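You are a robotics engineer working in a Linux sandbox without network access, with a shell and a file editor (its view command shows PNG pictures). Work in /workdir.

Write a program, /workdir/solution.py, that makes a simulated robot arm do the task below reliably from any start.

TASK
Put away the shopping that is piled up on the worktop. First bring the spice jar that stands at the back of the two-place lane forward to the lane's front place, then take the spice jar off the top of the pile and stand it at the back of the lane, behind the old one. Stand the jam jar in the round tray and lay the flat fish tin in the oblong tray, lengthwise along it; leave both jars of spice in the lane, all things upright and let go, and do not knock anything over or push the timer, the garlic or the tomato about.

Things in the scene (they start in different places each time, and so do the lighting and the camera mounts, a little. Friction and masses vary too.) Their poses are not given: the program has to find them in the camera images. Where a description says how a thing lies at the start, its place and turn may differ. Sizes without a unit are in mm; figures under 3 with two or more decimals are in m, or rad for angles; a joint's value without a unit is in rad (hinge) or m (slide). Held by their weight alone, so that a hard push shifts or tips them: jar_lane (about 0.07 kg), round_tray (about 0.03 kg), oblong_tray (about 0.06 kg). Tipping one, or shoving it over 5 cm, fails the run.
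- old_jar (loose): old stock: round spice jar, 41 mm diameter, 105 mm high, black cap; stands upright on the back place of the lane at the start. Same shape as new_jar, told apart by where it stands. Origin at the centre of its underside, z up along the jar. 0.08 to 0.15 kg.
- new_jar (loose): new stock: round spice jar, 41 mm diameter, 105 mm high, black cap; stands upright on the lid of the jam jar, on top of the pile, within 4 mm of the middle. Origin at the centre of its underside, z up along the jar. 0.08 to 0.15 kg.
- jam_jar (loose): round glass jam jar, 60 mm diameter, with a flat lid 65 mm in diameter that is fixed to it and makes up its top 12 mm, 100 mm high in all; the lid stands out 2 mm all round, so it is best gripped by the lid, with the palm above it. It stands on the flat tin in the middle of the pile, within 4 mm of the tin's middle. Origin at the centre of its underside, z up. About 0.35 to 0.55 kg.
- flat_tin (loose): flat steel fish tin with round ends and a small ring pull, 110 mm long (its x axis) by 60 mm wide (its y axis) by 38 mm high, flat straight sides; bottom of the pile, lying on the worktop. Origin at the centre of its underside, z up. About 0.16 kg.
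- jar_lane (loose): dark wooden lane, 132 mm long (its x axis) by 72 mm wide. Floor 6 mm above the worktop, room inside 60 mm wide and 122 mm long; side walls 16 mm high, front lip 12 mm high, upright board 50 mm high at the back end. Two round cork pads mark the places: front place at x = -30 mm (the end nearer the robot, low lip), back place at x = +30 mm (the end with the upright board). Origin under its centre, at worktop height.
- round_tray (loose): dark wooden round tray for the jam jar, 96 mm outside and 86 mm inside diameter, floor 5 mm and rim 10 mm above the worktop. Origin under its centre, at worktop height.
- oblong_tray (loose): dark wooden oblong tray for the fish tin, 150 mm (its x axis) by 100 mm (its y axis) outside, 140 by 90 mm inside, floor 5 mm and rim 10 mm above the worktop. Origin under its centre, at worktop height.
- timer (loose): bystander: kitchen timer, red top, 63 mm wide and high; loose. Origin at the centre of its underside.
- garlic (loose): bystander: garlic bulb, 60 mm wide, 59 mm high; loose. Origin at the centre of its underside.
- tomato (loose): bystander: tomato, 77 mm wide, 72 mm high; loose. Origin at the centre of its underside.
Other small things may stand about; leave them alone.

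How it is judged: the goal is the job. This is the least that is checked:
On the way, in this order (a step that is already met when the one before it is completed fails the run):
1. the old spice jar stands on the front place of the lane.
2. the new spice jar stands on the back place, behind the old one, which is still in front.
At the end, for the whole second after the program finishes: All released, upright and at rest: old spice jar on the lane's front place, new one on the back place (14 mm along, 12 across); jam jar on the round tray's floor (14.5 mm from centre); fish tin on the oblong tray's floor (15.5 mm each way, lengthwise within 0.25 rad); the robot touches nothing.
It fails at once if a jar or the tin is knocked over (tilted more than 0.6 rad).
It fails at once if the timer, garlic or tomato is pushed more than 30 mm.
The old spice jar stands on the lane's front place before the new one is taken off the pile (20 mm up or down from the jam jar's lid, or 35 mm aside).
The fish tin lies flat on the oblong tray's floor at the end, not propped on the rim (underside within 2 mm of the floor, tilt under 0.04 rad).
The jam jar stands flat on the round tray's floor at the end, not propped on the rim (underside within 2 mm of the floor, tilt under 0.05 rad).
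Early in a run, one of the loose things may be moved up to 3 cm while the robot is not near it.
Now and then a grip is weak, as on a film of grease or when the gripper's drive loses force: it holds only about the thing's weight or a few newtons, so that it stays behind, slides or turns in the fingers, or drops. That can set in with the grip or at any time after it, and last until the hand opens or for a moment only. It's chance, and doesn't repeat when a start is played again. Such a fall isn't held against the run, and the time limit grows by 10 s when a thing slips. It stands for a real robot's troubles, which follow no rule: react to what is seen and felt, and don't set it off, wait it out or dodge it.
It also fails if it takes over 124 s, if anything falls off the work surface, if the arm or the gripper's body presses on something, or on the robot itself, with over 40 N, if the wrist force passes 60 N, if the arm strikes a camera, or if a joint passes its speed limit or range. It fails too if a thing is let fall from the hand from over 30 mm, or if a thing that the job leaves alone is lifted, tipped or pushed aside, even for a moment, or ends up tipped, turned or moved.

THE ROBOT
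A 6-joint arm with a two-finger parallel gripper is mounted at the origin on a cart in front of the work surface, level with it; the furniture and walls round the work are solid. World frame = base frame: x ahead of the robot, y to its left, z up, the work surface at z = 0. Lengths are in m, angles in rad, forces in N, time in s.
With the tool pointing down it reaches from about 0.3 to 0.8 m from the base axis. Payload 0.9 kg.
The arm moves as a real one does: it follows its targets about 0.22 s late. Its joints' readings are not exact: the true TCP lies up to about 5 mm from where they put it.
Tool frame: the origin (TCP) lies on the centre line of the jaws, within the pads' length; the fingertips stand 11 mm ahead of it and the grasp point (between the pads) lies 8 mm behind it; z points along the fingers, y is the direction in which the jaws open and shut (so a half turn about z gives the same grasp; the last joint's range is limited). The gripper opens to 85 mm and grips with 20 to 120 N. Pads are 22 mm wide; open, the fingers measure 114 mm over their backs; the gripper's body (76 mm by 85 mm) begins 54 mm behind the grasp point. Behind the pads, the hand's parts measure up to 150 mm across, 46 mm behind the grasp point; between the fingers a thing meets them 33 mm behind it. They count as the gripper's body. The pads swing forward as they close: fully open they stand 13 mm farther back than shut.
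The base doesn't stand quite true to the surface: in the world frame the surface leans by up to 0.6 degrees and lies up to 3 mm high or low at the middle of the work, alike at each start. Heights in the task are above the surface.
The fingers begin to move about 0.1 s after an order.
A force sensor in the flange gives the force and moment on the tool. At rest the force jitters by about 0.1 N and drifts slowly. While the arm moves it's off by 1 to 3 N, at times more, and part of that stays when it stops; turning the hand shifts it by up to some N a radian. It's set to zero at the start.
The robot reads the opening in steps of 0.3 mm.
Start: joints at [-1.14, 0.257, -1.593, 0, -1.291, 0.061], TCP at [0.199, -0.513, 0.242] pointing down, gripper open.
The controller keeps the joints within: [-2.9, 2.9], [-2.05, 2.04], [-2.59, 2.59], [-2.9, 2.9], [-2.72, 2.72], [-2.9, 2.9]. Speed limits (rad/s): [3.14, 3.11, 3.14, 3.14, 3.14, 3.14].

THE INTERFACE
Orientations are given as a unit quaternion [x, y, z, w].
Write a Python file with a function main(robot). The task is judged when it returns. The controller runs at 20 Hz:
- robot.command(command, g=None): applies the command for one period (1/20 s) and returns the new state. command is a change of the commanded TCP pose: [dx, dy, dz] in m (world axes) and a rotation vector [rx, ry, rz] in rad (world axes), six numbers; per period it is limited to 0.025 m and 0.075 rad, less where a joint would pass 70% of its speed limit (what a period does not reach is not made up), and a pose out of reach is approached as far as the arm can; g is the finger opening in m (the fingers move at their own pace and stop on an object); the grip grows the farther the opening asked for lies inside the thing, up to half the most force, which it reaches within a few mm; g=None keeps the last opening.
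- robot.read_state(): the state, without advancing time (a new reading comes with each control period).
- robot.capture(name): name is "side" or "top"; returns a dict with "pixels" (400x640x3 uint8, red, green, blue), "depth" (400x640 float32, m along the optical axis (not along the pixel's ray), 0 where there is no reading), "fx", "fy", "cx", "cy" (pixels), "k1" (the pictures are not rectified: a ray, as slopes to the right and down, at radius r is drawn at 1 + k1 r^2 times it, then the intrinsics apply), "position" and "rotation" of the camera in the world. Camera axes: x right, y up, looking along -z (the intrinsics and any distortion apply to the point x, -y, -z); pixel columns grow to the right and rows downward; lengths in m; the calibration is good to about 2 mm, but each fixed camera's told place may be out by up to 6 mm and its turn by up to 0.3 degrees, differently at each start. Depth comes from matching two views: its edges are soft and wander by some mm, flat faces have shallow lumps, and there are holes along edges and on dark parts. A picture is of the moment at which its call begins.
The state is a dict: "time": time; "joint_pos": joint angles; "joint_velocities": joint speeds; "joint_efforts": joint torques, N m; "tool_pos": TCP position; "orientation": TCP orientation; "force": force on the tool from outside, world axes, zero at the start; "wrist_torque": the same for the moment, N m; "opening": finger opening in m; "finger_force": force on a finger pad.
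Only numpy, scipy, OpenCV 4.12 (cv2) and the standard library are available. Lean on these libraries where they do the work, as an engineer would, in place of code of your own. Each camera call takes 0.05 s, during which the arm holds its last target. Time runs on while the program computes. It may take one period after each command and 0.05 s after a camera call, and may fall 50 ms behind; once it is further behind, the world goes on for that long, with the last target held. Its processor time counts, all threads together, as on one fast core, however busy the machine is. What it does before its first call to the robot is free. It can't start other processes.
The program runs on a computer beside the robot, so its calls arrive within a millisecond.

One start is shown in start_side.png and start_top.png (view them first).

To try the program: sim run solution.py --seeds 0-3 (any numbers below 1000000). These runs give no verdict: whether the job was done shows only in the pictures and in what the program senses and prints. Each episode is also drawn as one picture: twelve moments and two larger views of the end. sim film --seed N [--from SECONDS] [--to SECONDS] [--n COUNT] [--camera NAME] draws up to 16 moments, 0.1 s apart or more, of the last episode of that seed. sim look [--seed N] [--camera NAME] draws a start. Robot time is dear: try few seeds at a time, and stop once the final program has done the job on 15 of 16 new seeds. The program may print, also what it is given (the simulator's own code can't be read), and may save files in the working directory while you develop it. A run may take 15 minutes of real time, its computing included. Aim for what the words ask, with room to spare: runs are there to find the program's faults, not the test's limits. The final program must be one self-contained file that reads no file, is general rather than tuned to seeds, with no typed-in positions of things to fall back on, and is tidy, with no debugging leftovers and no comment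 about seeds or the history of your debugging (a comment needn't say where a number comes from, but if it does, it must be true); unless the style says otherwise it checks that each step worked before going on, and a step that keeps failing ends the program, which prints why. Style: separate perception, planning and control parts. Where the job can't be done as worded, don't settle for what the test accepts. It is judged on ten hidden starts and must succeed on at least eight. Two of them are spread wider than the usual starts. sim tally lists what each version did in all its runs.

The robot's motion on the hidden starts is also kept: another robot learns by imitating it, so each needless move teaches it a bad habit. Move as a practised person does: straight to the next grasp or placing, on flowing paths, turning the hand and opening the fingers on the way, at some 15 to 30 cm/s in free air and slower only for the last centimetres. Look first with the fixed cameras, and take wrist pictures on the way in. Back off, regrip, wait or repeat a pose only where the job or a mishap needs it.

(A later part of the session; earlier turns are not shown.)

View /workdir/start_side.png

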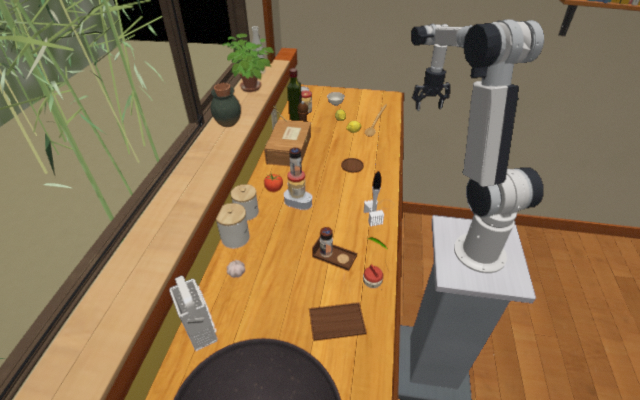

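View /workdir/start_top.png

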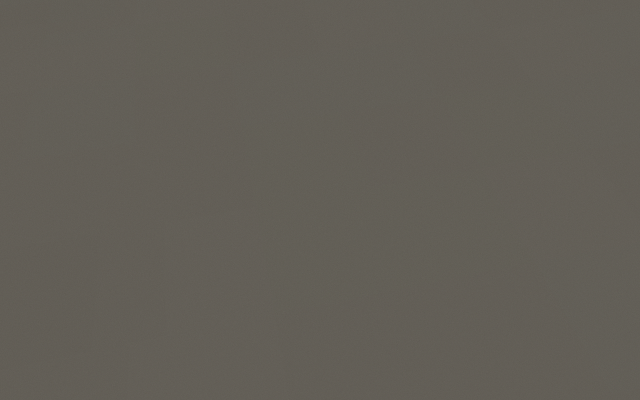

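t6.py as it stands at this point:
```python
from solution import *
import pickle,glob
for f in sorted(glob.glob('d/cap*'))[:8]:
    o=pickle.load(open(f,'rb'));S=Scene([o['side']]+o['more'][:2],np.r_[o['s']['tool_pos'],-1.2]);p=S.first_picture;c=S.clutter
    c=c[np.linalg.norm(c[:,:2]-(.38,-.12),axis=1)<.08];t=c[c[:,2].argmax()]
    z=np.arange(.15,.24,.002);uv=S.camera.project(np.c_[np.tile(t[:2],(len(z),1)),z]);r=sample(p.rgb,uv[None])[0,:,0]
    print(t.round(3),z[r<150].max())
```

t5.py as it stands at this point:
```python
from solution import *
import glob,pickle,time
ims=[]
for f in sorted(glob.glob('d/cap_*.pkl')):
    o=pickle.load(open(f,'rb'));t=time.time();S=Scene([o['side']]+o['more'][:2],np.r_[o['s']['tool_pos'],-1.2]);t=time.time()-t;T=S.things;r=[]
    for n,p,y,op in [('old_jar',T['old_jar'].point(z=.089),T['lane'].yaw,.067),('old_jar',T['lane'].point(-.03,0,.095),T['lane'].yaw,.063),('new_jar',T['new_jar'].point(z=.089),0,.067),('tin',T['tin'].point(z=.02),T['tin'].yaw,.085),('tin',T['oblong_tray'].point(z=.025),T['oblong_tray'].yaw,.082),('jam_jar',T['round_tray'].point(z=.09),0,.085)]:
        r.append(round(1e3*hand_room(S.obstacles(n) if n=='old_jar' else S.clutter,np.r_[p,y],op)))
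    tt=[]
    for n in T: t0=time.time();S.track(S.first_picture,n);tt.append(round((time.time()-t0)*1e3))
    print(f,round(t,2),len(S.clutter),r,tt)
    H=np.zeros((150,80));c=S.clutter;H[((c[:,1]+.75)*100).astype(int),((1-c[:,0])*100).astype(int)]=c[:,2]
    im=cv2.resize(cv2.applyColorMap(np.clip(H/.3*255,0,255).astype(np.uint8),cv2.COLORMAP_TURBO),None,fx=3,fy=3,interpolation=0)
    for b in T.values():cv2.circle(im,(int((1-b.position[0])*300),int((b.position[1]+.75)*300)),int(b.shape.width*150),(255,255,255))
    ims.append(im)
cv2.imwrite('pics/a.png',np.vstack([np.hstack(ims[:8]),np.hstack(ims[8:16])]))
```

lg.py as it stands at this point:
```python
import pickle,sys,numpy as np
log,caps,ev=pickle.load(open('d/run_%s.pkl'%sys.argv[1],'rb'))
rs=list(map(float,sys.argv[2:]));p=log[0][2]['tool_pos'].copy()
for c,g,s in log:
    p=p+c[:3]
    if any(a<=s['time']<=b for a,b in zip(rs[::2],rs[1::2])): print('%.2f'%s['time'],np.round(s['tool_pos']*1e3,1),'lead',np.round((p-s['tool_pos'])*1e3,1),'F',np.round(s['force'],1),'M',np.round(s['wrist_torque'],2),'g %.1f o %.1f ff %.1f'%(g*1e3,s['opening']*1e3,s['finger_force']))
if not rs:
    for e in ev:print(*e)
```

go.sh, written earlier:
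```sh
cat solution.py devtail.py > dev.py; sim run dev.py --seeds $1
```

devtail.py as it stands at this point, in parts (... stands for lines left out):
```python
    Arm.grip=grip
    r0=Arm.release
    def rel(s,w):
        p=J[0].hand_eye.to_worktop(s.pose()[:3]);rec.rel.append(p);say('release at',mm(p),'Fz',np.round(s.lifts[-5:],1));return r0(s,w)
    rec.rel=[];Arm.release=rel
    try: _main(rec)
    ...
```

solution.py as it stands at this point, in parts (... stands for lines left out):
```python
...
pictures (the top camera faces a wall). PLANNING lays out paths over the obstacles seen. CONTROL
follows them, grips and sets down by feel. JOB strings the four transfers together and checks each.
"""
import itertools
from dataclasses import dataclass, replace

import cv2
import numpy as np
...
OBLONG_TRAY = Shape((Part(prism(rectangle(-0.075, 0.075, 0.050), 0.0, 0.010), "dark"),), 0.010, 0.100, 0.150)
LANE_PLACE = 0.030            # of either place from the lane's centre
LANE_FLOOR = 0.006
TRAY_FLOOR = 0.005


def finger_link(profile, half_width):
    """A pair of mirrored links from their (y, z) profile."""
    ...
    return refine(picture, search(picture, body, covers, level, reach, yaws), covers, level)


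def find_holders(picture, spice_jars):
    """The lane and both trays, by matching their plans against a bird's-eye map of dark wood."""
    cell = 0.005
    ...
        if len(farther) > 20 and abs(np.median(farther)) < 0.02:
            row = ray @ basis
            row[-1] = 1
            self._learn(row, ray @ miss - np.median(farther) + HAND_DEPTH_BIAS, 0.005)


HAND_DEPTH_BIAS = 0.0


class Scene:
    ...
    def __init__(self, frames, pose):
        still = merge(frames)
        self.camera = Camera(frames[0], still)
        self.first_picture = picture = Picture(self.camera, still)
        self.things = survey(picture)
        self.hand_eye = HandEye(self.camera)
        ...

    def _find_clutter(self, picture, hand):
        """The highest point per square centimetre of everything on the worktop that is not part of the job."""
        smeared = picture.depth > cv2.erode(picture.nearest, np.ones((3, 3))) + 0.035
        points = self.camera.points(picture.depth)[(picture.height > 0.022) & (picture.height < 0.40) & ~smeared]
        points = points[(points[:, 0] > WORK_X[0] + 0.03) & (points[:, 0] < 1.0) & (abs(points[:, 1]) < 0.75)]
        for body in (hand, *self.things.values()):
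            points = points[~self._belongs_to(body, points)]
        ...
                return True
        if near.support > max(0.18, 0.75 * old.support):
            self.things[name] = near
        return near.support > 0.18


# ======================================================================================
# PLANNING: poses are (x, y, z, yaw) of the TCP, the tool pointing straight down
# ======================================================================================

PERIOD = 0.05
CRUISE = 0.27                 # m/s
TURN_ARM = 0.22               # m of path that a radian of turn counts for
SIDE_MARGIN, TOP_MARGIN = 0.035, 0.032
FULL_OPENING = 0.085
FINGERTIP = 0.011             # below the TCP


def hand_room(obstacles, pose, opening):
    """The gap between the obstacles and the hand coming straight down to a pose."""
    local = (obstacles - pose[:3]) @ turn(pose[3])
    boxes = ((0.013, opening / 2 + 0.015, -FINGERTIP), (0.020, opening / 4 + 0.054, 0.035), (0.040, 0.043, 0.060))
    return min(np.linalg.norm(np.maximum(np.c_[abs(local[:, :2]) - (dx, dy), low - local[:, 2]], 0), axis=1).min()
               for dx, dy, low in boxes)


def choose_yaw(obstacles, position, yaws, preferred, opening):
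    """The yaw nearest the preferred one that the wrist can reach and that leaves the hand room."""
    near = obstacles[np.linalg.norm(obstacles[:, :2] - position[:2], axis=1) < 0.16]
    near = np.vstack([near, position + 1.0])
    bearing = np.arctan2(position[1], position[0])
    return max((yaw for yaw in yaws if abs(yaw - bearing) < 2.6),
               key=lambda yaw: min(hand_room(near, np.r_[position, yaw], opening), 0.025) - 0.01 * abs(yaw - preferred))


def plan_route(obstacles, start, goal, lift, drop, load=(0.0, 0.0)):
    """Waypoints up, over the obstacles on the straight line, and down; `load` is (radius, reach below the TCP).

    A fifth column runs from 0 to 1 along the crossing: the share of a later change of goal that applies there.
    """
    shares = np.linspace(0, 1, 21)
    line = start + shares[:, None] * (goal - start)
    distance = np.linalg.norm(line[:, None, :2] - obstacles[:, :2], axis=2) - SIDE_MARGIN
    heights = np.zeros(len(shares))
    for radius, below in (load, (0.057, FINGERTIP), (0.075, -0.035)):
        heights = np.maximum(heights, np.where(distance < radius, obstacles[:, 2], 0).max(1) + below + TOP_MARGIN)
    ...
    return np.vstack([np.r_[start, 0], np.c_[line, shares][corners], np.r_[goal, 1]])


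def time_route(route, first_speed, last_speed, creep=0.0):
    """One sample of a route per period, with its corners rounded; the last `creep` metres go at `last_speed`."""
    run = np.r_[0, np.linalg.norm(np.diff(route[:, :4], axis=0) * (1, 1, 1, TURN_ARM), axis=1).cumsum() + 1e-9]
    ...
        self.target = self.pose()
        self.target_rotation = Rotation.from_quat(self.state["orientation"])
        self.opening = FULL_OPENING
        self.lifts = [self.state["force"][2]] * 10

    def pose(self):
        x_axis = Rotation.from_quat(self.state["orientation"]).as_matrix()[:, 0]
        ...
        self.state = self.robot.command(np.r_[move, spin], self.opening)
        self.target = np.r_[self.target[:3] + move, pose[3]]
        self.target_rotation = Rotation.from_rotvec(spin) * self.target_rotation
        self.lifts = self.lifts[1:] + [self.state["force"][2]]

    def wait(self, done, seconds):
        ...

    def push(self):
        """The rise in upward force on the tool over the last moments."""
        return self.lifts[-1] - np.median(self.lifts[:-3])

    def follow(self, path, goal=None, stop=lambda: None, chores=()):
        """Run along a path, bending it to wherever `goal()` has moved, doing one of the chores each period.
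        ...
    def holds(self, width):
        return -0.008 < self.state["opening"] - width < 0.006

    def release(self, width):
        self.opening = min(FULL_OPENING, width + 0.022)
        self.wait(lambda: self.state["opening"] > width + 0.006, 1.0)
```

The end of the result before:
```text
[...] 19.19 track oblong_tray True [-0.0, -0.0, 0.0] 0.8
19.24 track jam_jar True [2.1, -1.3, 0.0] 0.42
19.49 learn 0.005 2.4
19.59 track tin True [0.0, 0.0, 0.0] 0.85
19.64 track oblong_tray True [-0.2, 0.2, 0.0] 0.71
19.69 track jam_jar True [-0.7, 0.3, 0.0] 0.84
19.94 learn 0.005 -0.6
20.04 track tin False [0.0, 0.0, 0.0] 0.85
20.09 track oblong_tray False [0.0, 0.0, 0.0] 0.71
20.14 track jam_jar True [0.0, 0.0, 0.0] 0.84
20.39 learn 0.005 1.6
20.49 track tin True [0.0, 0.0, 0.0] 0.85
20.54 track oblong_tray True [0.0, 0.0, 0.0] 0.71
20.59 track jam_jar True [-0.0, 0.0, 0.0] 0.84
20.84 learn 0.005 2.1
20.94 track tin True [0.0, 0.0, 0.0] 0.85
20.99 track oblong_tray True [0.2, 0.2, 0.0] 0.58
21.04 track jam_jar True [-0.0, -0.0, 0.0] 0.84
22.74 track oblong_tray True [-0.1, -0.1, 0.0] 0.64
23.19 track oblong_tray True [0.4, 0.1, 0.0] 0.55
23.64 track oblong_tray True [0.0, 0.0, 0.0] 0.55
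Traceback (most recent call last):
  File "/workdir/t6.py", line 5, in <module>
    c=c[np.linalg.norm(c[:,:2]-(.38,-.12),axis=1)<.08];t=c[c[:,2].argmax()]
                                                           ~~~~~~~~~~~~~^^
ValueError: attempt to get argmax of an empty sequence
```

```bash
cd /workdir; python3 - <<'E'
s=open('solution.py').read()
s=s.replace('''        smeared = picture.depth > cv2.erode(picture.nearest, np.ones((3, 3))) + 0.035
        points = self.camera.points(picture.depth)[(picture.height > 0.022) & (picture.height < 0.40) & ~smeared]
''','''        nearest = cv2.erode(picture.nearest, np.ones((7, 3)))
        depth = np.where(picture.depth > 0, picture.depth, nearest)       # holes belong to the nearer side
        points = self.camera.points(depth)[depth < nearest + 0.04]        # soft edges smear out behind things
        points = points[(points[:, 2] > 0.022) & (points[:, 2] < 0.40)]
''')
open('solution.py','w').write(s)
E
cat > t6.py <<'E'
from solution import *
import pickle,glob
for f in sorted(glob.glob('d/cap*')):
    o=pickle.load(open(f,'rb'));S=Scene([o['side']]+o['more'][:2],np.r_[o['s']['tool_pos'],-1.2]);p=S.first_picture;c=S.clutter
    c=c[np.linalg.norm(c[:,:2]-(.38,-.12),axis=1)<.08]
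    print(f,len(c),c[c[:,2].argmax()].round(3) if len(c) else '',S.things['tin'].position.round(2))
E
python3 t6.py; python3 t5.py
```

View /workdir/pics/a.png

```text
d/cap_0.3709.pkl 53 [ 0.365 -0.113  0.202] [ 0.54 -0.31  0.  ]
d/cap_0.3722.pkl 0  [0.52 0.41 0.  ]
d/cap_0.3748.pkl 50 [ 0.372 -0.117  0.202] [ 0.54 -0.43  0.  ]
d/cap_0.3771.pkl 47 [ 0.365 -0.133  0.205] [0.54 0.07 0.  ]
d/cap_0.3841.pkl 52 [ 0.363 -0.113  0.2  ] [ 0.46 -0.35  0.  ]
d/cap_0.3873.pkl 53 [ 0.369 -0.117  0.212] [ 0.67 -0.09  0.  ]
d/cap_0.3926.pkl 51 [ 0.365 -0.114  0.203] [0.49 0.17 0.  ]
d/cap_0.3971.pkl 53 [ 0.371 -0.122  0.204] [ 0.45 -0.45  0.  ]
d/cap_0.3972.pkl 50 [ 0.371 -0.131  0.202] [0.44 0.36 0.  ]
d/cap_0.3991.pkl 0  [ 0.71 -0.06  0.  ]
d/cap_0.4024.pkl 54 [ 0.359 -0.121  0.202] [ 0.48 -0.43  0.  ]
d/cap_0.4040.pkl 52 [ 0.377 -0.107  0.203] [ 0.47 -0.41  0.  ]
d/cap_1799215196958.pkl 52 [ 0.38  -0.122  0.205] [0.41 0.27 0.  ]
d/cap_1799215197467.pkl 51 [ 0.357 -0.13   0.201] [0.38 0.26 0.  ]
d/cap_1799215197468.pkl 47 [ 0.376 -0.129  0.201] [ 0.61 -0.25  0.  ]
d/cap_1799215197723.pkl 52 [ 0.372 -0.117  0.202] [ 0.52 -0.1   0.  ]
d/cap_0.3709.pkl 1.08 3352 [38, 74, 187, 89, 103, 128] [5, 5, 5, 6, 8, 4, 4]
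d/cap_0.3722.pkl 0.9 3384 [39, 74, 73, 34, 150, 119] [7, 8, 8, 61, 11, 5, 5]
d/cap_0.3748.pkl 0.91 3169 [38, 74, 187, 67, 69, 41] [7, 7, 7, 8, 10, 6, 6]
d/cap_0.3771.pkl 0.93 3393 [38, 74, 191, 121, 87, 59] [6, 6, 6, 9, 12, 5, 4]
d/cap_0.3841.pkl 0.92 3327 [39, 69, 182, 55, 65, 61] [5, 5, 5, 6, 7, 3, 4]
d/cap_0.3873.pkl 1.08 3283 [15, 57, 153, 64, 69, 93] [7, 5, 5, 5, 9, 4, 4]
d/cap_0.3926.pkl 0.97 3439 [37, 37, 163, 3, 75, 84] [8, 7, 8, 8, 42, 6, 5]
d/cap_0.3971.pkl 1.08 3207 [37, 44, 195, 145, 141, 44] [8, 7, 8, 8, 12, 5, 6]
d/cap_0.3972.pkl 1.02 3350 [39, 74, 113, 62, 92, 124] [9, 9, 9, 11, 13, 6, 6]
d/cap_0.3991.pkl 1.06 3325 [39, 74, 127, 5, 0, 134] [5, 6, 6, 6, 8, 4, 4]
d/cap_0.4024.pkl 1.08 3246 [40, 74, 203, 37, 75, 75] [8, 7, 7, 9, 11, 5, 6]
d/cap_0.4040.pkl 1.12 3214 [38, 74, 209, 37, 134, 62] [7, 7, 6, 7, 10, 5, 5]
d/cap_1799215196958.pkl 1.1 3288 [38, 74, 183, 104, 127, 141] [8, 7, 5, 6, 8, 5, 5]
d/cap_1799215197467.pkl 1.22 3472 [38, 74, 171, 56, 71, 102] [7, 7, 8, 8, 9, 4, 4]
d/cap_1799215197468.pkl 1.01 3334 [38, 74, 174, 91, 64, 62] [9, 8, 8, 9, 14, 6, 7]
d/cap_1799215197723.pkl 1.3 3265 [36, 74, 128, 67, 66, 83] [8, 7, 8, 8, 11, 6, 6]
```

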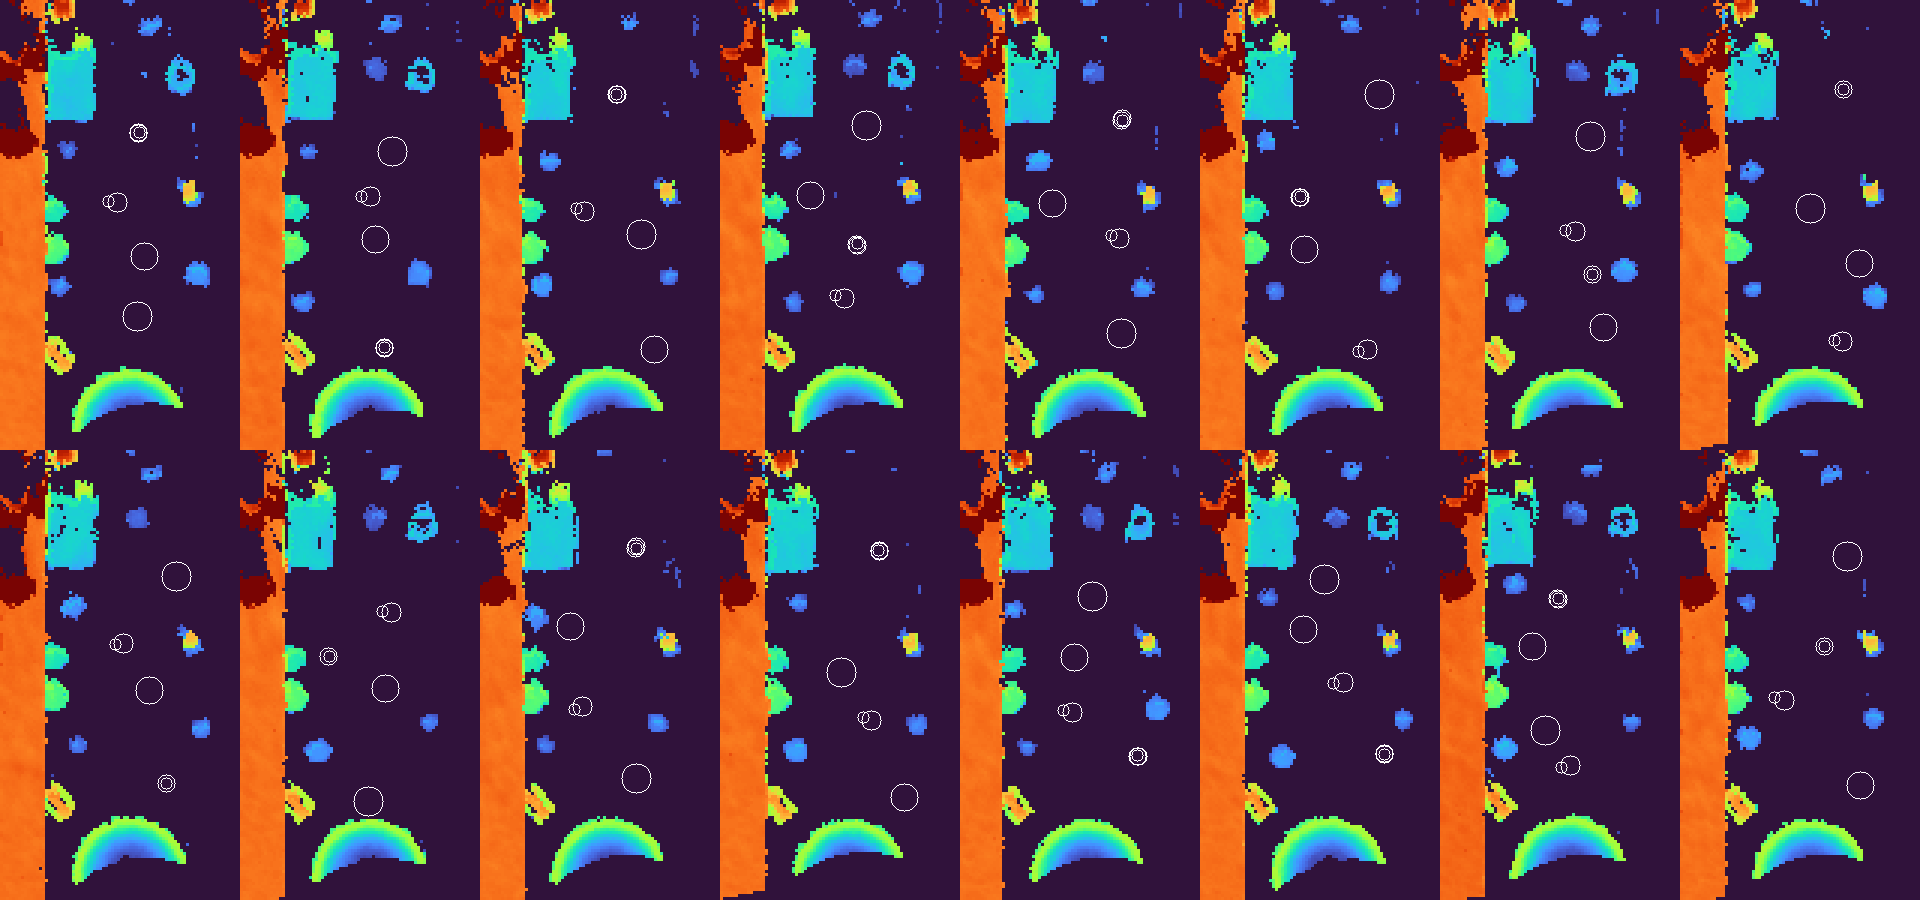

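```bash
cd /workdir; python3 - <<'E'
s=open('solution.py').read()
s=s.replace(" + HAND_DEPTH_BIAS, 0.005)\n\n\nHAND_DEPTH_BIAS = 0.0\n",", 0.005)\n")
s=s.replace("self.first_picture = picture =","picture =")
a=s.index("def hand_room(");b=s.index("def plan_route(")
s=s[:a]+'''def hand_room(obstacles, pose, opening):
    """The gap between the obstacles and the hand coming straight down to a pose."""
    local = (obstacles - pose[:3]) @ turn(pose[3])
    boxes = ((0.012, opening / 2 + 0.015, -FINGERTIP),                # half sizes and lowest height of: fingers,
             (0.016, max(0.070, opening / 2 + 0.0325), 0.038),        # knuckles,
             (0.038, 0.043, 0.060))                                   # body
    return min(np.linalg.norm(np.maximum(np.c_[abs(local[:, :2]) - (dx, dy), low - local[:, 2]], 0), axis=1).min(initial=1.0)
               for dx, dy, low in boxes)


def choose_stance(obstacles, position, yaws, preferred, width, slack=0.0):
    """Yaw, opening and sideways shift (up to `slack`) that leave the hand room, nearest the natural ones."""
    near = obstacles[np.linalg.norm(obstacles[:, :2] - position[:2], axis=1) < 0.12]
    bearing = np.arctan2(position[1], position[0])
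    openings = {min(FULL_OPENING, width + spare) for spare in (0.024, 0.014)}

    def merit(stance):
        yaw, opening, shift = stance
        room = hand_room(near, np.r_[position + shift, yaw], opening)
        return min(room, 0.020) - 0.01 * abs(yaw - preferred) + 0.1 * opening - 0.3 * np.linalg.norm(shift)

    return max(((yaw, opening, turn(yaw)[:, 1] * side) for yaw in yaws if abs(yaw - bearing) < WRIST_RANGE
                for opening in openings for side in {0.0, -slack, slack}), key=merit)


'''+s[b:]
s=s.replace("FINGERTIP = 0.011             # below the TCP\n","FINGERTIP = 0.011             # below the TCP\nWRIST_RANGE = 2.6             # of the hand's yaw about the arm's bearing\n")
s=s.replace('''        return near.support > 0.18
''','''        return near.support > 0.18

    def is_gone(self, picture, name):
        """Whether the camera sees right through the place where a thing's top should be."""
        body = self.things[name]
        top = body.point(z=body.shape.height - 0.008)
        u, v = np.rint(self.camera.project(top)).astype(int)
        depth = picture.depth[v - 2:v + 3, u - 2:u + 3]
        return depth.size > 0 and np.mean(depth > self.camera.depth_of(top) + 0.022) > 0.7

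    def level_at(self, position):
        """The height of the worktop, or of a holder's floor, at a place."""
        for name, floor in (("lane", LANE_FLOOR), ("round_tray", TRAY_FLOOR), ("oblong_tray", TRAY_FLOOR)):
            holder = self.things[name]
            if (abs((position - holder.position) @ turn(holder.yaw))[:2] < (holder.shape.length / 2, holder.shape.width / 2)).all():
                return floor
        return 0.0

    def find_again(self, picture, name, perches):
        """Search the whole worktop, and the places in `perches`, for a lost thing standing upright."""
        shape = self.things[name].shape
        twins = [body for other, body in self.things.items() if other != name and body.shape is shape]
        found = [locate(picture, replace(body, position=np.r_[body.position[:2], self.level_at(body.position)]), reach=0.010)
                 for body in find_standing(picture, shape, 0.003)]
        found += [locate(picture, perch, reach=0.025, swing=0.0 if shape.round else 0.24) for perch in perches]
        found = [body for body in found if body.support > 0.3 and stands_there(picture, body)
                 and all(np.linalg.norm(body.position - twin.position) > 0.03 for twin in twins)]
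        if found:
            self.things[name] = max(found, key=lambda body: body.support)
        return bool(found)
''')
a=s.index("    def is_gone(");b=s.index("    def level_at(")
s=s[:a]+s[b:]
s=s.replace('''def find_holders(''','''def depth_past_top(picture, body):
    """How far beyond the middle of a body's top the camera sees; NaN where it has no reading."""
    top = body.point(z=body.shape.height)
    u, v = np.rint(picture.camera.project(top)).astype(int)
    depth = picture.depth[max(v - 1, 0):v + 4, max(u - 2, 0):u + 3]
    return np.median(depth[depth > 0]) - picture.camera.depth_of(top) if (depth > 0).sum() > 5 else np.nan


def find_holders(''')
s=s.replace("stands_there(picture, body)","not abs(depth_past_top(picture, body)) > 0.025")
a=s.index("    def release(")
s=s[:a]+'''    def release(self, opening):
        """Open the fingers, returning as soon as they have let go."""
        held, self.opening = self.state["opening"], opening
        if not self.wait(lambda: self.state["opening"] > min(held + 0.004, opening - 0.002), 1.5):
            raise Failure("the fingers do not open")


# ======================================================================================
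# JOB
# ======================================================================================

@dataclass(frozen=True)
class Transfer:
    thing: str
    holder: str
    place: tuple              # of the thing's underside, in the holder's frame
    tolerance: float          # of that place, along and across the holder
    slack: float              # by which it may be shifted to give the hand room
    depth: float              # of the TCP below the thing's top when gripping


TRANSFERS = (Transfer("old_jar", "lane", (-LANE_PLACE, 0, LANE_FLOOR), 0.010, 0.0, 0.018),
             Transfer("new_jar", "lane", (LANE_PLACE, 0, LANE_FLOOR), 0.010, 0.0, 0.018),
             Transfer("jam_jar", "round_tray", (0, 0, TRAY_FLOOR), 0.010, 0.004, 0.018),
             Transfer("tin", "oblong_tray", (0, 0, TRAY_FLOOR), 0.013, 0.008, 0.020))
MAX_TRIES = 4


class Mishap(Exception):
    """A step went wrong in a way that can be put right."""


class Job:
    def __init__(self, robot):
        self.arm = Arm(robot)
        self.scene = Scene([self.arm.capture()[0] for _ in range(3)], self.arm.pose())
        self.things, self.hand_eye = self.scene.things, self.scene.hand_eye
        self.unchecked = set()    # set down, but not yet seen standing there
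        self.lost = set()

    # ---------------------------------------------------------------- the plan of work

    def run(self):
        tries = Counter()
        while True:
            transfer = self.next_transfer()
            if transfer is None:
                self.inspect()
                if self.next_transfer() is None:
                    return
                continue
            tries[transfer] += 1
            if tries[transfer] > MAX_TRIES:
                raise Failure(f"{transfer.thing} is not in its place after {MAX_TRIES} tries")
            try:
                if transfer.thing in self.lost:
                    self.search_for(transfer.thing)
                self.pick(transfer)
                self.place(transfer)
            except Mishap as mishap:
                print(f"{transfer.thing}: {mishap}")

    def next_transfer(self):
        return next((transfer for transfer in TRANSFERS if not self.is_done(transfer)), None)

    def is_done(self, transfer):
        body, holder = self.things[transfer.thing], self.things[transfer.holder]
        miss = (body.position - holder.point(*transfer.place)) @ turn(holder.yaw)
        askew = not body.shape.round and abs(wrap(body.yaw - holder.yaw, np.pi)) > 0.18
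        distance = np.linalg.norm(miss) if holder.shape.round else abs(miss).max()
        return transfer.thing not in self.lost and distance < transfer.tolerance and not askew

    # ---------------------------------------------------------------- looking

    def check(self, picture, name):
        if self.scene.track(picture, name):
            self.unchecked.discard(name)
        elif depth_past_top(picture, self.things[name]) > 0.03:
            self.lost.add(name)

    def watch(self, names, keep_on):
        """Chores for a move: a picture now and then, to follow the named things and to sight the open hand."""
        while keep_on():
            frame, pose = self.arm.capture()
            picture = Picture(self.scene.camera, frame)
            if self.arm.state["opening"] > FULL_OPENING - 0.001:
                self.hand_eye.sight_hand(picture, pose)
            yield
            for name in names:
                if name in HOLDERS:
                    self.scene.track(picture, name)
                else:
                    self.check(picture, name)
                yield
            yield from range(7 - len(names))

    def still_picture(self):
        self.arm.arrive(0.01)
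        return Picture(self.scene.camera, self.arm.capture()[0])

    def inspect(self):
        """Lift the hand clear and see that everything stands where it was put."""
        self.rise(0.15)
        picture = self.still_picture()
        for name in HOLDERS:
            self.scene.track(picture, name)
        for transfer in TRANSFERS:
            self.check(picture, transfer.thing)

    def search_for(self, name):
        """Get the hand out of the camera's way, further each time, until a lost thing is found."""
        self.arm.opening = FULL_OPENING
        self.rise(max(0.03, self.things[name].point(z=self.things[name].shape.height + 0.11)[2] - self.here()[2]))
        for aside in (None, (0.0, -0.2), (0.0, 0.4)):
            if aside:
                start = self.here()
                goal = np.r_[0.42, np.clip(start[1] + aside[1], -0.45, 0.3), 0.32, 0.0]
                self.arm.follow(self.path(plan_route(self.scene.obstacles(), start, goal, 0.0, 0.0), 0.12, 0.15))
            picture = self.still_picture()
            for holder in HOLDERS:
                self.scene.track(picture, holder)
            if self.scene.find_again(picture, name, [self.things[name]]):
                self.lost.discard(name)
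                return
        raise Failure(f"{name} is not to be seen standing anywhere on the worktop")

    # ---------------------------------------------------------------- moving

    def in_arm(self, pose):
        return np.r_[self.hand_eye.to_arm(pose[:3]), pose[3:]]

    def here(self):
        return np.r_[self.hand_eye.to_worktop(self.arm.target[:3]), self.arm.target[3]]

    def path(self, route, *speeds):
        route = np.array([self.in_arm(waypoint) for waypoint in route])
        route[0, :4] = self.arm.target
        return time_route(route, *speeds)

    def rise(self, height):
        start = np.r_[self.here(), 0]
        self.arm.follow(self.path(np.array([start, start + (0, 0, height, 0, 1)]), 0.10, 0.15))

    def stance(self, transfer, position, heading, spread, slack=0.0):
        """How to hold the hand at a grasp or a placing: within `spread` of a heading, either way round."""
        now = self.arm.target[3]
        yaws = (heading + np.pi * np.arange(-2, 3)[:, None] + np.unique(np.linspace(-spread, spread, 9))).ravel()
        return choose_stance(self.scene.obstacles(without=transfer.thing), position, yaws,
                             now + wrap(heading - now, np.pi), self.things[transfer.thing].shape.width, slack)

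    def pick(self, transfer):
        arm, name = self.arm, transfer.thing
        body = self.things[name]
        shape, hang = body.shape, body.shape.height - transfer.depth
        if shape is SPICE_JAR:                        # jaws across the lane, as they must be to set it down
            heading, spread = self.things["lane"].yaw, 0.3 if self.scene.level_at(body.position) else np.pi / 2
        else:
            heading, spread = (arm.target[3], np.pi / 2) if shape.round else (body.yaw, 0.0)
        yaw, opening, _ = self.stance(transfer, body.point(z=hang), heading, spread)

        def goal():
            now = self.things[name]
            return np.r_[now.point(z=hang), yaw + wrap(now.yaw - body.yaw, np.pi)]

        def far():
            return np.linalg.norm(self.here()[:3] - goal()[:3]) > transfer.depth + 0.035

        def chores():
            start = arm.pose()
            while arm.opening < FULL_OPENING and np.linalg.norm(arm.pose()[:3] - start[:3]) < 0.04 and far():
                yield
            arm.opening = FULL_OPENING
            yield from range(4)
            yield from self.watch([name, transfer.holder, *self.unchecked - {name}], far)
            arm.opening = opening

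        def stop():
            if self.next_transfer() is not transfer or name in self.lost:
                return "things are not as they were left"
            if arm.jolt() > 12:
                return "the hand met something on its way"

        route = plan_route(self.scene.obstacles(), self.here(), goal(), 0.0, transfer.depth + 0.06)
        trouble = arm.follow(self.path(route, 0.10, 0.05), lambda: self.in_arm(goal()), stop, chores())
        if trouble:
            arm.halt()
            raise Mishap(trouble)
        arm.opening = opening
        if not arm.arrive(0.004):
            raise Failure(f"the arm cannot reach {name}")
        if not arm.grip(shape.width):
            arm.release(opening)
            self.lost.add(name)
            raise Mishap("the fingers did not close on it")

    def place(self, transfer):
        arm, name = self.arm, transfer.thing
        body, holder = self.things[name], self.things[transfer.holder]
        shape, hang = body.shape, body.shape.height - transfer.depth
        spot = np.add(transfer.place, (0, 0, hang))
        heading, spread = (arm.target[3], np.pi / 2) if holder.shape.round else (holder.yaw, 0.3 if shape.round else 0.0)
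        yaw, opening, shift = self.stance(transfer, holder.point(*spot), heading, spread, transfer.slack)

        def goal():
            now = self.things[transfer.holder]
            return np.r_[now.point(*spot) + shift, yaw + wrap(now.yaw - holder.yaw, np.pi)]

        def far():
            return np.linalg.norm(self.here()[:3] - goal()[:3]) > 0.08

        def stop():
            if not arm.holds(shape.width):
                return "it slipped from the fingers"
            offset = arm.pose()[:3] - self.hand_eye.to_arm(goal()[:3])
            if np.linalg.norm(offset[:2]) < 0.012 and arm.push() > (3.0 if offset[2] < 0.010 else 6.0):
                return "landed"

        start = self.here()
        if np.linalg.norm(start[:3] - goal()[:3]) < 0.075 and abs(start[2] - goal()[2]) < 0.003:
            route = hop_route(start, goal(), 0.045)   # within its holder, where nothing is in the way
        else:
            route = plan_route(self.scene.obstacles(without=name), start, goal(), 0.055, 0.05, (shape.length / 2, hang))
        route[-1, 2] -= 0.010
        chores = itertools.chain(range(8), self.watch([transfer.holder], far))
        outcome = arm.follow(self.path(route, 0.05, 0.018, 0.013), lambda: self.in_arm(goal()), stop, chores)
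        arm.halt()
        if outcome is None:
            raise Failure(f"{name} found nothing to stand on in the {transfer.holder}")
        if outcome != "landed":
            self.lost.add(name)
            raise Mishap(outcome)
        arm.release(opening)
        self.things[name] = Body(shape, np.r_[self.here()[:2], transfer.place[2]], arm.target[3])
        self.unchecked.add(name)


def main(robot):
    try:
        Job(robot).run()
    except Failure as failure:
        print("Stopped:", failure)
'''
s=s.replace("import itertools\n","import itertools\nfrom collections import Counter\n")
s=s.replace("TRAY_FLOOR = 0.005\n","TRAY_FLOOR = 0.005\nHOLDERS = {\"lane\": LANE_FLOOR, \"round_tray\": TRAY_FLOOR, \"oblong_tray\": TRAY_FLOOR}\n")
s=s.replace('''(("lane", LANE_FLOOR), ("round_tray", TRAY_FLOOR), ("oblong_tray", TRAY_FLOOR))''',"HOLDERS.items()")
s=s.replace('''def time_route(''','''def hop_route(start, goal, lift):
    """Waypoints for a short low hop, in the same form."""
    up = np.array([0, 0, lift, 0])
    return np.array([np.r_[start, 0], np.r_[start + up, 0], np.r_[goal + up, 1], np.r_[goal, 1]])


def time_route(''')
s=s.replace('''        self.lifts = [self.state["force"][2]] * 10
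''','''        self.forces = [self.state["force"]] * 10
''').replace('''self.lifts = self.lifts[1:] + [self.state["force"][2]]''','''self.forces = self.forces[1:] + [self.state["force"]]''')
s=s.replace('''        return self.lifts[-1] - np.median(self.lifts[:-3])
''','''        return (self.forces[-1] - np.median(self.forces[:-3], 0))[2]

    def jolt(self):
        """The size of a sudden new force on the tool; zero when a force has just gone away."""
        before = np.median(self.forces[:-3], 0)
        return np.linalg.norm(self.forces[-1] - before) * (np.linalg.norm(self.forces[-1]) > np.linalg.norm(before))

    def arrive(self, within):
        return self.wait(lambda: np.linalg.norm(self.pose()[:3] - self.target[:3]) < within, 1.5)
''')
open('solution.py','w').write(s)
d=open('devtail.py').read().replace("np.round(s.lifts[-5:],1)","np.round([f[2] for f in s.forces[-5:]],1)")
d=d.replace("        f='d/run_","""        ff=[(s['time'],s['finger_force']) for c,g,s in rec.log]
        low=[round(b[2]['time'],2) for a,b in zip(rec.log,rec.log[6:]) if a[1]==b[1] and b[2]['opening']>b[1]+.004 and b[2]['finger_force']<45 and a[2]['finger_force']>0]
        if low: print('LOW FORCE',low[0],low[-1],len(low))
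        f='d/run_""")
open('devtail.py','w').write(d)
E
bash go.sh 4-7
```

```text
seed 4: ran (25.73 s, 0.23 s of it while the program computed)
  peaks (forces smoothed over 0.04 s; joint_speed as a share of its limit): {'wrist_N': 22.93, 'joint_speed': 0.24}
  printed:
    5.23 grip True 39.1 62 F [ 3.   0.4 11.7] err [0.7, -0.1, 1.4]
    7.03 release at [556.9, 252.0, 94.2] Fz [-0.6 -0.8 -0.4  7.3 16.2]
    9.73 grip True 39.1 63 F [ 2.9 -1.5 16.8] err [0.6, -0.1, 1.4]
    12.43 release at [614.0, 235.3, 94.2] Fz [-1.2 -0.7  0.1 15.3 15.1]
    14.88 grip True 62.7 65 F [ 1.   1.3 23.1] err [1.0, -0.3, 1.7]
    15.38 MOVED round_tray [-8.8, 16.1, 0.0] 0.92
    17.38 release at [690.6, -83.6, 88.6] Fz [-3.2 -3.2 -2.8  9.6 10.1]
    19.98 grip True 59.1 70 F [ 2.4 -0.3 23.2] err [0.9, 0.0, 1.5]
    23.13 release at [513.0, -330.8, 24.2] Fz [-1.7 -1.5 -0.7  2.6 23.1]
    24.33 END old_jar [0.2, -3.1] s0.54 | new_jar [0.6, -2.4] s0.54 | jam_jar [-0.7, -2.0] s0.86 | tin [-1.3, 1.3] s0.80 yaw 0.00
    scale -0.0065 z0 -1.3 bias -0.1
    d/run_0.3771.pkl
seed 5: ran (26.54 s, 0.39 s of it while the program computed)
  peaks (forces smoothed over 0.04 s; joint_speed as a share of its limit): {'wrist_N': 24.59, 'joint_speed': 0.31}
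  printed:
    3.74 grip True 39.1 61 F [-1.7 -1.9 13.5] err [0.6, -0.4, 1.4]
    5.44 release at [465.8, -203.0, 96.2] Fz [-0.1 -1.4 -1.8 18.7 23.7]
    8.39 grip True 39.1 64 F [-1.2 -2.2 12.8] err [0.4, -0.3, 1.4]
    11.19 release at [525.3, -211.9, 94.7] Fz [-0.5  0.2 -0.7 13.7 19.5]
    12.29 MOVED round_tray [18.6, -13.6, 0.0] 0.82
    13.84 grip True 62.7 67 F [-1.3 -1.6 19.8] err [0.7, -0.2, 1.7]
    16.19 release at [535.6, 31.1, 88.3] Fz [-3.9 -4.1 -3.4  8.5 16.7]
    19.34 grip True 59.1 71 F [ 0.8  1.4 18.3] err [0.9, -0.4, 2.0]
    23.94 release at [572.4, 421.8, 24.0] Fz [-1.6 -1.4 -1.7 14.3 13.8]
    25.14 END old_jar [-1.0, -3.1] s0.02 | new_jar [-1.2, -4.4] s0.41 | jam_jar [7.1, 37.7] s0.00 | tin [-0.0, -0.9] s0.40 yaw 0.03
    scale -0.0030 z0 -1.2 bias 0.5
    LOW FORCE 4.29 4.34 2
    d/run_0.3991.pkl
seed 6: ran (19.52 s, 0.42 s of it while the program computed)
  peaks (forces smoothed over 0.04 s; joint_speed as a share of its limit): {'wrist_N': 27.5, 'joint_speed': 0.54}
  printed:
    4.28 grip True 39.1 61 F [-3.7 -0.1 13.9] err [0.6, -0.3, 1.3]
    6.08 release at [537.0, -91.7, 94.5] Fz [-0.9 -0.5 -1.2 18.5 20.4]
    8.57 MOVED old_jar [-3.8, 24.6, 0.0] 0.24
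    new_jar: things are not as they were left
    11.78 grip True 39.1 61 F [-4.2 -0.8 16.8] err [0.6, -0.5, 1.4]
    13.07 release at [537.8, -92.5, 103.6] Fz [-1.2 -0.9 -1.  17.  26.3]
    14.18 MOVED lane [0.7, 8.4, 0.0] 0.52
    new_jar: things are not as they were left
    old_jar: things are not as they were left
    15.22 MOVED round_tray [-16.7, -9.9, 0.0] 0.74
    old_jar: the hand met something on its way
    Stopped: old_jar is not in its place after 4 tries
    18.18 END old_jar [141.1, 563.9] s0.12 | new_jar [-171.1, 476.0] s0.63 | jam_jar [-14.6, 371.9] s0.58 | tin [181.8, 600.2] s0.00 yaw 1.46
    scale -0.0012 z0 -1.5 bias 0.9
    d/run_0.3722.pkl
seed 7: ran (27.82 s, 0.28 s of it while the program computed)
  peaks (forces smoothed over 0.04 s; joint_speed as a share of its limit): {'wrist_N': 22.43, 'joint_speed': 0.36}
  printed:
    4.33 grip True 39.1 62 F [-1.9  1.1 12.7] err [0.5, -0.2, 1.4]
    6.12 release at [580.4, -68.2, 94.5] Fz [-0.9 -1.  -0.5 15.  16.2]
    8.97 grip True 39.1 64 F [-1.1  1.8 15. ] err [0.4, -0.6, 1.4]
    11.82 release at [638.6, -79.3, 95.3] Fz [-0.1 -0.6 -1.1  8.4 15.1]
    14.47 grip True 62.7 66 F [-3.6  2.  22.9] err [0.8, -0.6, 1.7]
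    17.73 release at [517.4, 105.0, 89.2] Fz [-4.2 -3.  -2.7 14.5 17.6]
    18.23 MOVED oblong_tray [22.8, 8.2, 0.0] 0.82
    21.32 grip True 59.1 71 F [-2.8  0.3 19.6] err [0.8, -0.6, 1.5]
    25.23 release at [566.3, 314.0, 36.4] Fz [-1.7 -1.2  3.3 17.3 23.1]
    26.43 END old_jar [-10.2, 24.6] s0.19 | new_jar [-36.7, -12.7] s0.00 | jam_jar [1.4, -0.1] s0.77 | tin [4.6, 1.9] s0.87 yaw -0.01
    scale 0.0016 z0 -1.4 bias 1.4
    LOW FORCE 22.02 22.12 3
    d/run_0.3709.pkl
seed 4 drawn, picture: /workdir/pics/film_22_4.png
seed 5 drawn, picture: /workdir/pics/film_22_5.png
seed 6 drawn, picture: /workdir/pics/film_22_6.png
seed 7 drawn, picture: /workdir/pics/film_22_7.png
4 run
```

View /workdir/pics/film_22_6.png

```bash
cd /workdir; python3 lg.py 0.3991 4.1 4.6; echo; python3 lg.py 0.3709 21.8 22.4 24.7 25.6; python3 lg.py 0.3722 | grep -v learn | awk '$1>6'; sim film --seed 7 --from 24.6 --to 26.4 --n 4
```

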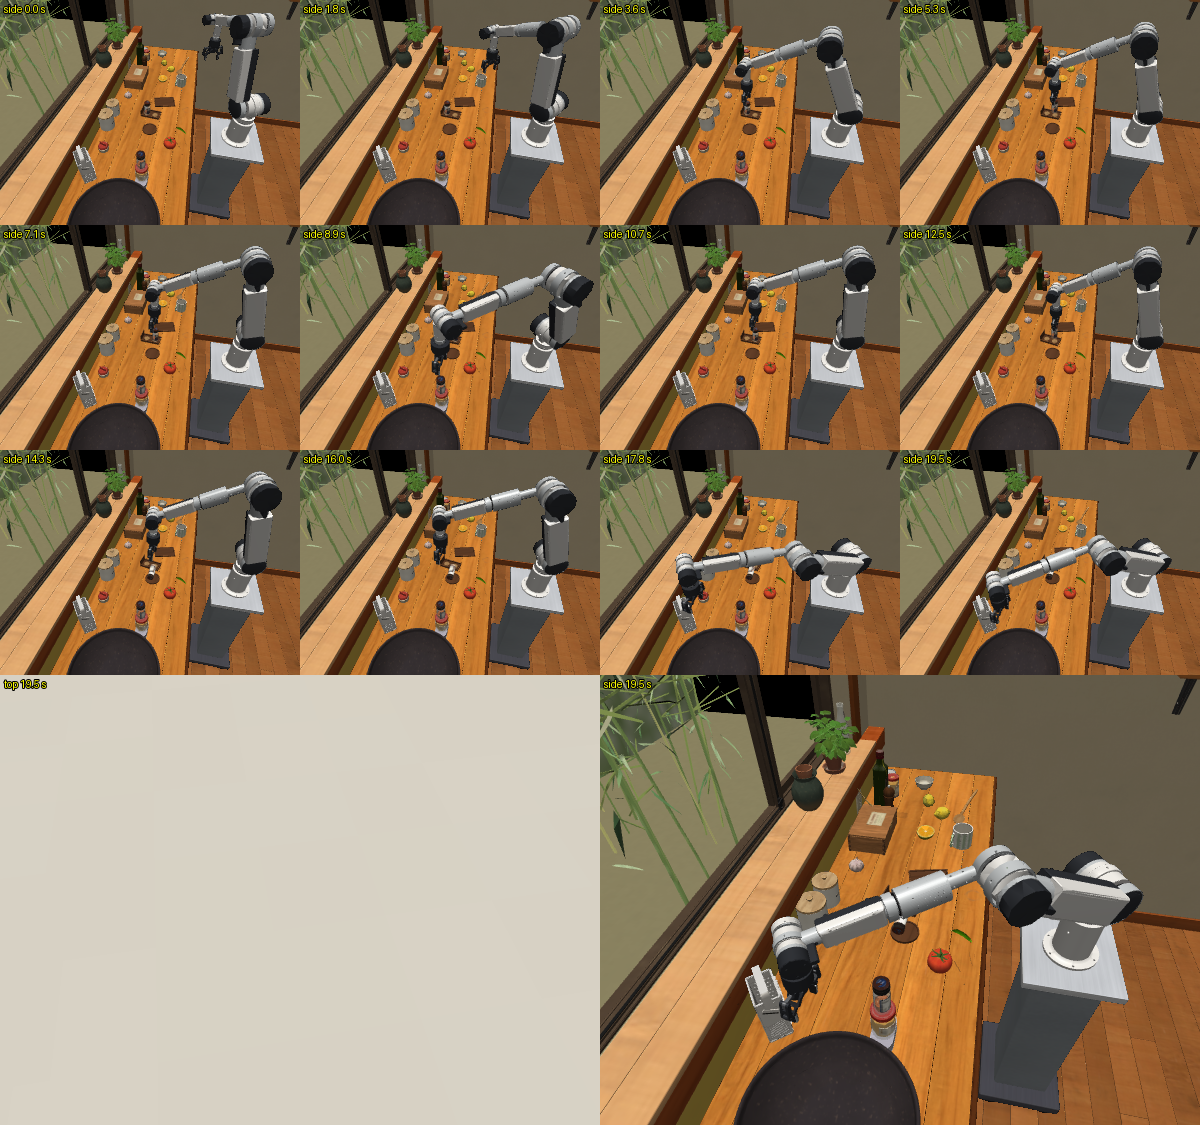

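```text
4.14 [ 524.8 -206.4   91.9] lead [ 0.4 -0.6 24.3] F [-1.4 -2.5 -3. ] M [-0.16  0.03  0.08] g 27.0 o 39.1 ff 60.2
4.19 [ 523.5 -206.    94.8] lead [-1.7 -0.5 28. ] F [-1.8 -2.1 -2.3] M [-0.15  0.11  0.09] g 27.0 o 39.1 ff 60.2
4.24 [ 523.2 -205.8  100. ] lead [-7.3  0.2 28.1] F [ 0.6 -1.3 -2.1] M [-0.07  0.01  0.07] g 27.0 o 39.1 ff 61.9
4.29 [ 522.9 -205.7  106.6] lead [-15.3   1.2  25.4] F [-0.8 -2.6 -1.3] M [-0.2  -0.    0.09] g 27.0 o 39.7 ff 25.2
4.34 [ 522.2 -205.5  114.2] lead [-24.6   2.4  19.6] F [ 0.5 -2.   1.1] M [-0.13 -0.    0.07] g 27.0 o 40.4 ff 12.4
4.39 [ 520.2 -205.   121.3] lead [-32.5   3.3  12.3] F [ 0.8 -2.4  0.4] M [-0.16 -0.06  0.08] g 27.0 o 39.1 ff 64.2
4.44 [ 515.1 -204.   126.5] lead [-35.7   3.6   5.4] F [ 0.5 -0.9 -0.3] M [-0.1  -0.    0.06] g 27.0 o 39.1 ff 64.2
4.49 [ 507.9 -202.9  129.9] lead [-34.4   3.3  -1. ] F [-0.8 -1.5 -0.1] M [-0.11 -0.02  0.05] g 27.0 o 39.1 ff 64.2
4.54 [ 499.6 -201.6  131.7] lead [-29.5   2.5  -6.8] F [-1.5 -2.6 -1. ] M [-0.15  0.04  0.09] g 27.0 o 39.1 ff 64.2
4.59 [ 491.5 -200.4  132.2] lead [-22.9   1.5 -11.9] F [-0.6 -3.2 -0.7] M [-0.18  0.1   0.09] g 27.0 o 39.1 ff 64.2

21.82 [ 538.9 -310.9   27.4] lead [ 3.1  0.9 27.4] F [-3.4 -0.3 -1.5] M [0.01 0.1  0.04] g 46.0 o 59.1 ff 68.1
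21.88 [ 539.1 -311.1   33.3] lead [ 3.1  6.4 32.8] F [-3.4 -0.1 -2. ] M [-0.02  0.07  0.06] g 46.0 o 59.1 ff 68.1
21.93 [ 539.4 -311.2   40. ] lead [ 3.2 15.3 36.6] F [-2.8  0.1 -2.7] M [-0.01  0.05  0.05] g 46.0 o 59.1 ff 68.1
21.98 [ 539.3 -310.4   47.7] lead [ 3.7 26.2 37.9] F [-4.4 -0.1 -2.7] M [-0.1   0.11  0.05] g 46.0 o 59.1 ff 68.1
22.02 [ 540.3 -307.6   57. ] lead [ 3.2 37.  36.5] F [-4.8 -1.1 -2. ] M [-0.1   0.12  0.04] g 46.0 o 59.8 ff 22.5
22.07 [ 542.5 -302.5   67.3] lead [ 1.5 43.  32.3] F [-3.9 -1.3 -0.9] M [-0.1   0.05  0.05] g 46.0 o 59.8 ff 13.7
22.12 [ 543.9 -294.6   76.9] lead [ 0.5 46.3 28.8] F [-3.4 -2.  -2.2] M [-0.08  0.07  0.06] g 46.0 o 59.8 ff 11.1
22.18 [ 544.7 -284.9   85.3] lead [ 0.2 47.8 26.5] F [-3.3 -0.2 -1.5] M [-0.05  0.09  0.05] g 46.0 o 58.5 ff 72.1
22.27 [ 546.  -264.    99.9] lead [-0.6 38.1 18.1] F [-4.  -0.6 -1.6] M [0.07 0.09 0.06] g 46.0 o 58.5 ff 72.2
22.32 [ 546.6 -255.   105.6] lead [-0.7 43.  19.9] F [-3.1 -0.8 -0.6] M [0.01 0.07 0.05] g 46.0 o 58.5 ff 72.2
22.38 [ 546.9 -246.3  110.6] lead [-0.4 48.3 22.6] F [-3.9 -1.5 -0.9] M [-0.06  0.09  0.05] g 46.0 o 58.5 ff 72.2
24.73 [565.5 300.9  74.5] lead [  0.1  11.2 -29.4] F [-2.1  0.6 -1.5] M [0.07 0.05 0.01] g 46.0 o 58.5 ff 72.3
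24.77 [565.7 304.6  67.7] lead [ -0.    7.6 -26.7] F [-1.9  1.8 -0.3] M [0.07 0.01 0.02] g 46.0 o 58.5 ff 72.3
24.82 [565.7 307.1  61.1] lead [ -0.1   5.1 -23.6] F [-2.5  1.8 -1.1] M [0.05 0.03 0.02] g 46.0 o 58.5 ff 72.3
24.88 [565.7 308.7  55. ] lead [ -0.1   3.5 -20.4] F [-2.1  1.1 -1.3] M [0.04 0.02 0.01] g 46.0 o 58.5 ff 72.3
24.93 [565.7 309.8  49.6] lead [ -0.1   2.4 -17.4] F [-1.1  1.  -1.3] M [0.04 0.02 0.03] g 46.0 o 58.5 ff 72.3
24.98 [565.8 310.6  45.1] lead [ -0.2   1.5 -14.9] F [-1.7  1.1 -0.9] M [0.02 0.03 0.02] g 46.0 o 58.5 ff 72.3
25.02 [566.1 311.3  41.3] lead [ -0.5   0.9 -12.8] F [-2.3  0.3 -1.7] M [0.02 0.05 0.02] g 46.0 o 58.5 ff 72.3
25.07 [566.4 311.7  38.2] lead [ -0.8   0.5 -11.2] F [-3.1  0.2 -1.2] M [0.02 0.06 0.02] g 46.0 o 58.5 ff 72.3
25.12 [566.7 312.1  35.7] lead [-1.1  0.1 -9.9] F [-3.5  0.7  3.3] M [-0.03  0.04 -0.  ] g 46.0 o 58.5 ff 72.8
25.18 [567.2 312.4  34.2] lead [-1.6 -0.2 -9.6] F [-6.3  0.5 17.3] M [-0.17 -0.07 -0.01] g 46.0 o 58.5 ff 74.4
25.23 [567.9 312.7  33.7] lead [-0.6 -0.6  0.9] F [-6.   0.4 23.1] M [-0.31 -0.3  -0.05] g 46.0 o 58.5 ff 75.0
25.27 [568.4 313.   33.6] lead [-1.1 -0.8  0.9] F [-6.2 -0.4 22. ] M [-0.44 -0.32 -0.07] g 84.0 o 58.5 ff 75.1
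25.32 [568.9 313.2  34. ] lead [-1.6 -1.1  0.5] F [-4.3 -0.5 17.4] M [-0.5  -0.4  -0.09] g 84.0 o 58.5 ff 74.6
25.38 [568.9 313.2  33.8] lead [-1.6 -1.1  0.7] F [-1.3  0.9  1.3] M [0.03 0.02 0.02] g 84.0 o 64.3 ff 0.0
25.43 [568.6 313.1  33.8] lead [-1.3 -0.9  1.1] F [-1.4  0.7  0.9] M [0.02 0.03 0.03] g 84.0 o 71.4 ff 0.0
25.48 [568.  312.7  33.8] lead [-0.7 -0.5  2.4] F [-1.8  0.8  1.3] M [0.01 0.05 0.02] g 84.0 o 77.8 ff 0.0
25.52 [567.5 312.3  33.8] lead [-0.1 -0.2  5.1] F [-1.8  0.9  1.5] M [0.02 0.04 0.02] g 84.0 o 83.3 ff 0.0
25.57 [566.9 312.   33.8] lead [0.4 0.1 9.8] F [-2.   0.8  1.5] M [0.05 0.04 0.02] g 84.0 o 84.0 ff 0.0
7.12 track new_jar True [0.0, -0.1, 0.0] 0.63
7.17 track lane True [-0.2, 0.1, 0.0] 0.58
7.22 track old_jar True [-0.7, -1.5, 0.0] 0.22
7.58 track new_jar True [-0.0, 0.0, 0.0] 0.63
7.62 track lane True [-0.0, -0.8, 0.0] 0.5
7.67 track old_jar True [0.1, -0.3, 0.0] 0.22
8.03 track new_jar True [-0.0, -0.0, 0.0] 0.63
8.07 track lane True [0.0, 0.0, 0.0] 0.5
8.12 track old_jar False [0.0, 0.0, 0.0] 0.22
8.47 track new_jar True [0.0, 0.0, 0.0] 0.63
8.53 track lane True [0.0, 0.0, 0.0] 0.5
8.57 track old_jar True [-3.8, 24.6, 0.0] 0.24
8.97 track old_jar False [0.0, 0.0, 0.0] 0.24
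9.03 track lane False [0.0, 0.0, 0.0] 0.5
9.43 track old_jar True [-0.1, 0.7, 0.0] 0.24
9.47 track lane True [0.0, 0.0, 0.0] 0.5
9.88 track old_jar True [0.2, -1.1, 0.0] 0.24
9.93 track lane True [0.0, 0.0, 0.0] 0.5
10.32 track old_jar True [1.0, 0.3, 0.0] 0.24
10.38 track lane True [-0.0, -0.1, 0.0] 0.41
10.78 track old_jar True [-1.2, -0.0, 0.0] 0.31
10.82 track lane True [0.1, 0.8, 0.0] 0.58
14.12 track new_jar True [-0.0, 0.0, 0.0] 0.63
14.18 track lane True [0.7, 8.4, 0.0] 0.52
14.57 track old_jar False [0.0, 0.0, 0.0] 0.0
15.22 track lane True [0.3, 0.1, 0.0] 0.51
15.22 track round_tray True [-16.7, -9.9, 0.0] 0.74
15.22 track oblong_tray True [0.1, -0.1, 0.0] 0.75
15.57 track old_jar True [0.1, -0.2, 0.0] 0.31
15.62 track lane True [0.0, 0.3, 0.0] 0.64
16.02 track old_jar True [-0.0, -0.1, 0.0] 0.31
16.07 track lane True [0.6, -0.5, 0.0] 0.53
16.48 track old_jar True [0.0, 0.0, 0.0] 0.31
16.52 track lane True [-0.6, 0.5, 0.0] 0.62
16.93 track old_jar True [0.0, -0.0, 0.0] 0.31
16.98 track lane True [-0.1, -0.2, 0.0] 0.65
17.38 track old_jar True [-0.0, 0.0, 0.0] 0.31
17.43 track lane True [-0.0, -0.0, 0.0] 0.61
17.82 track old_jar True [0.0, -0.1, 0.0] 0.31
17.88 track lane False [0.0, 0.0, 0.0] 0.61
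picture: /workdir/pics/part_0_7.png
```

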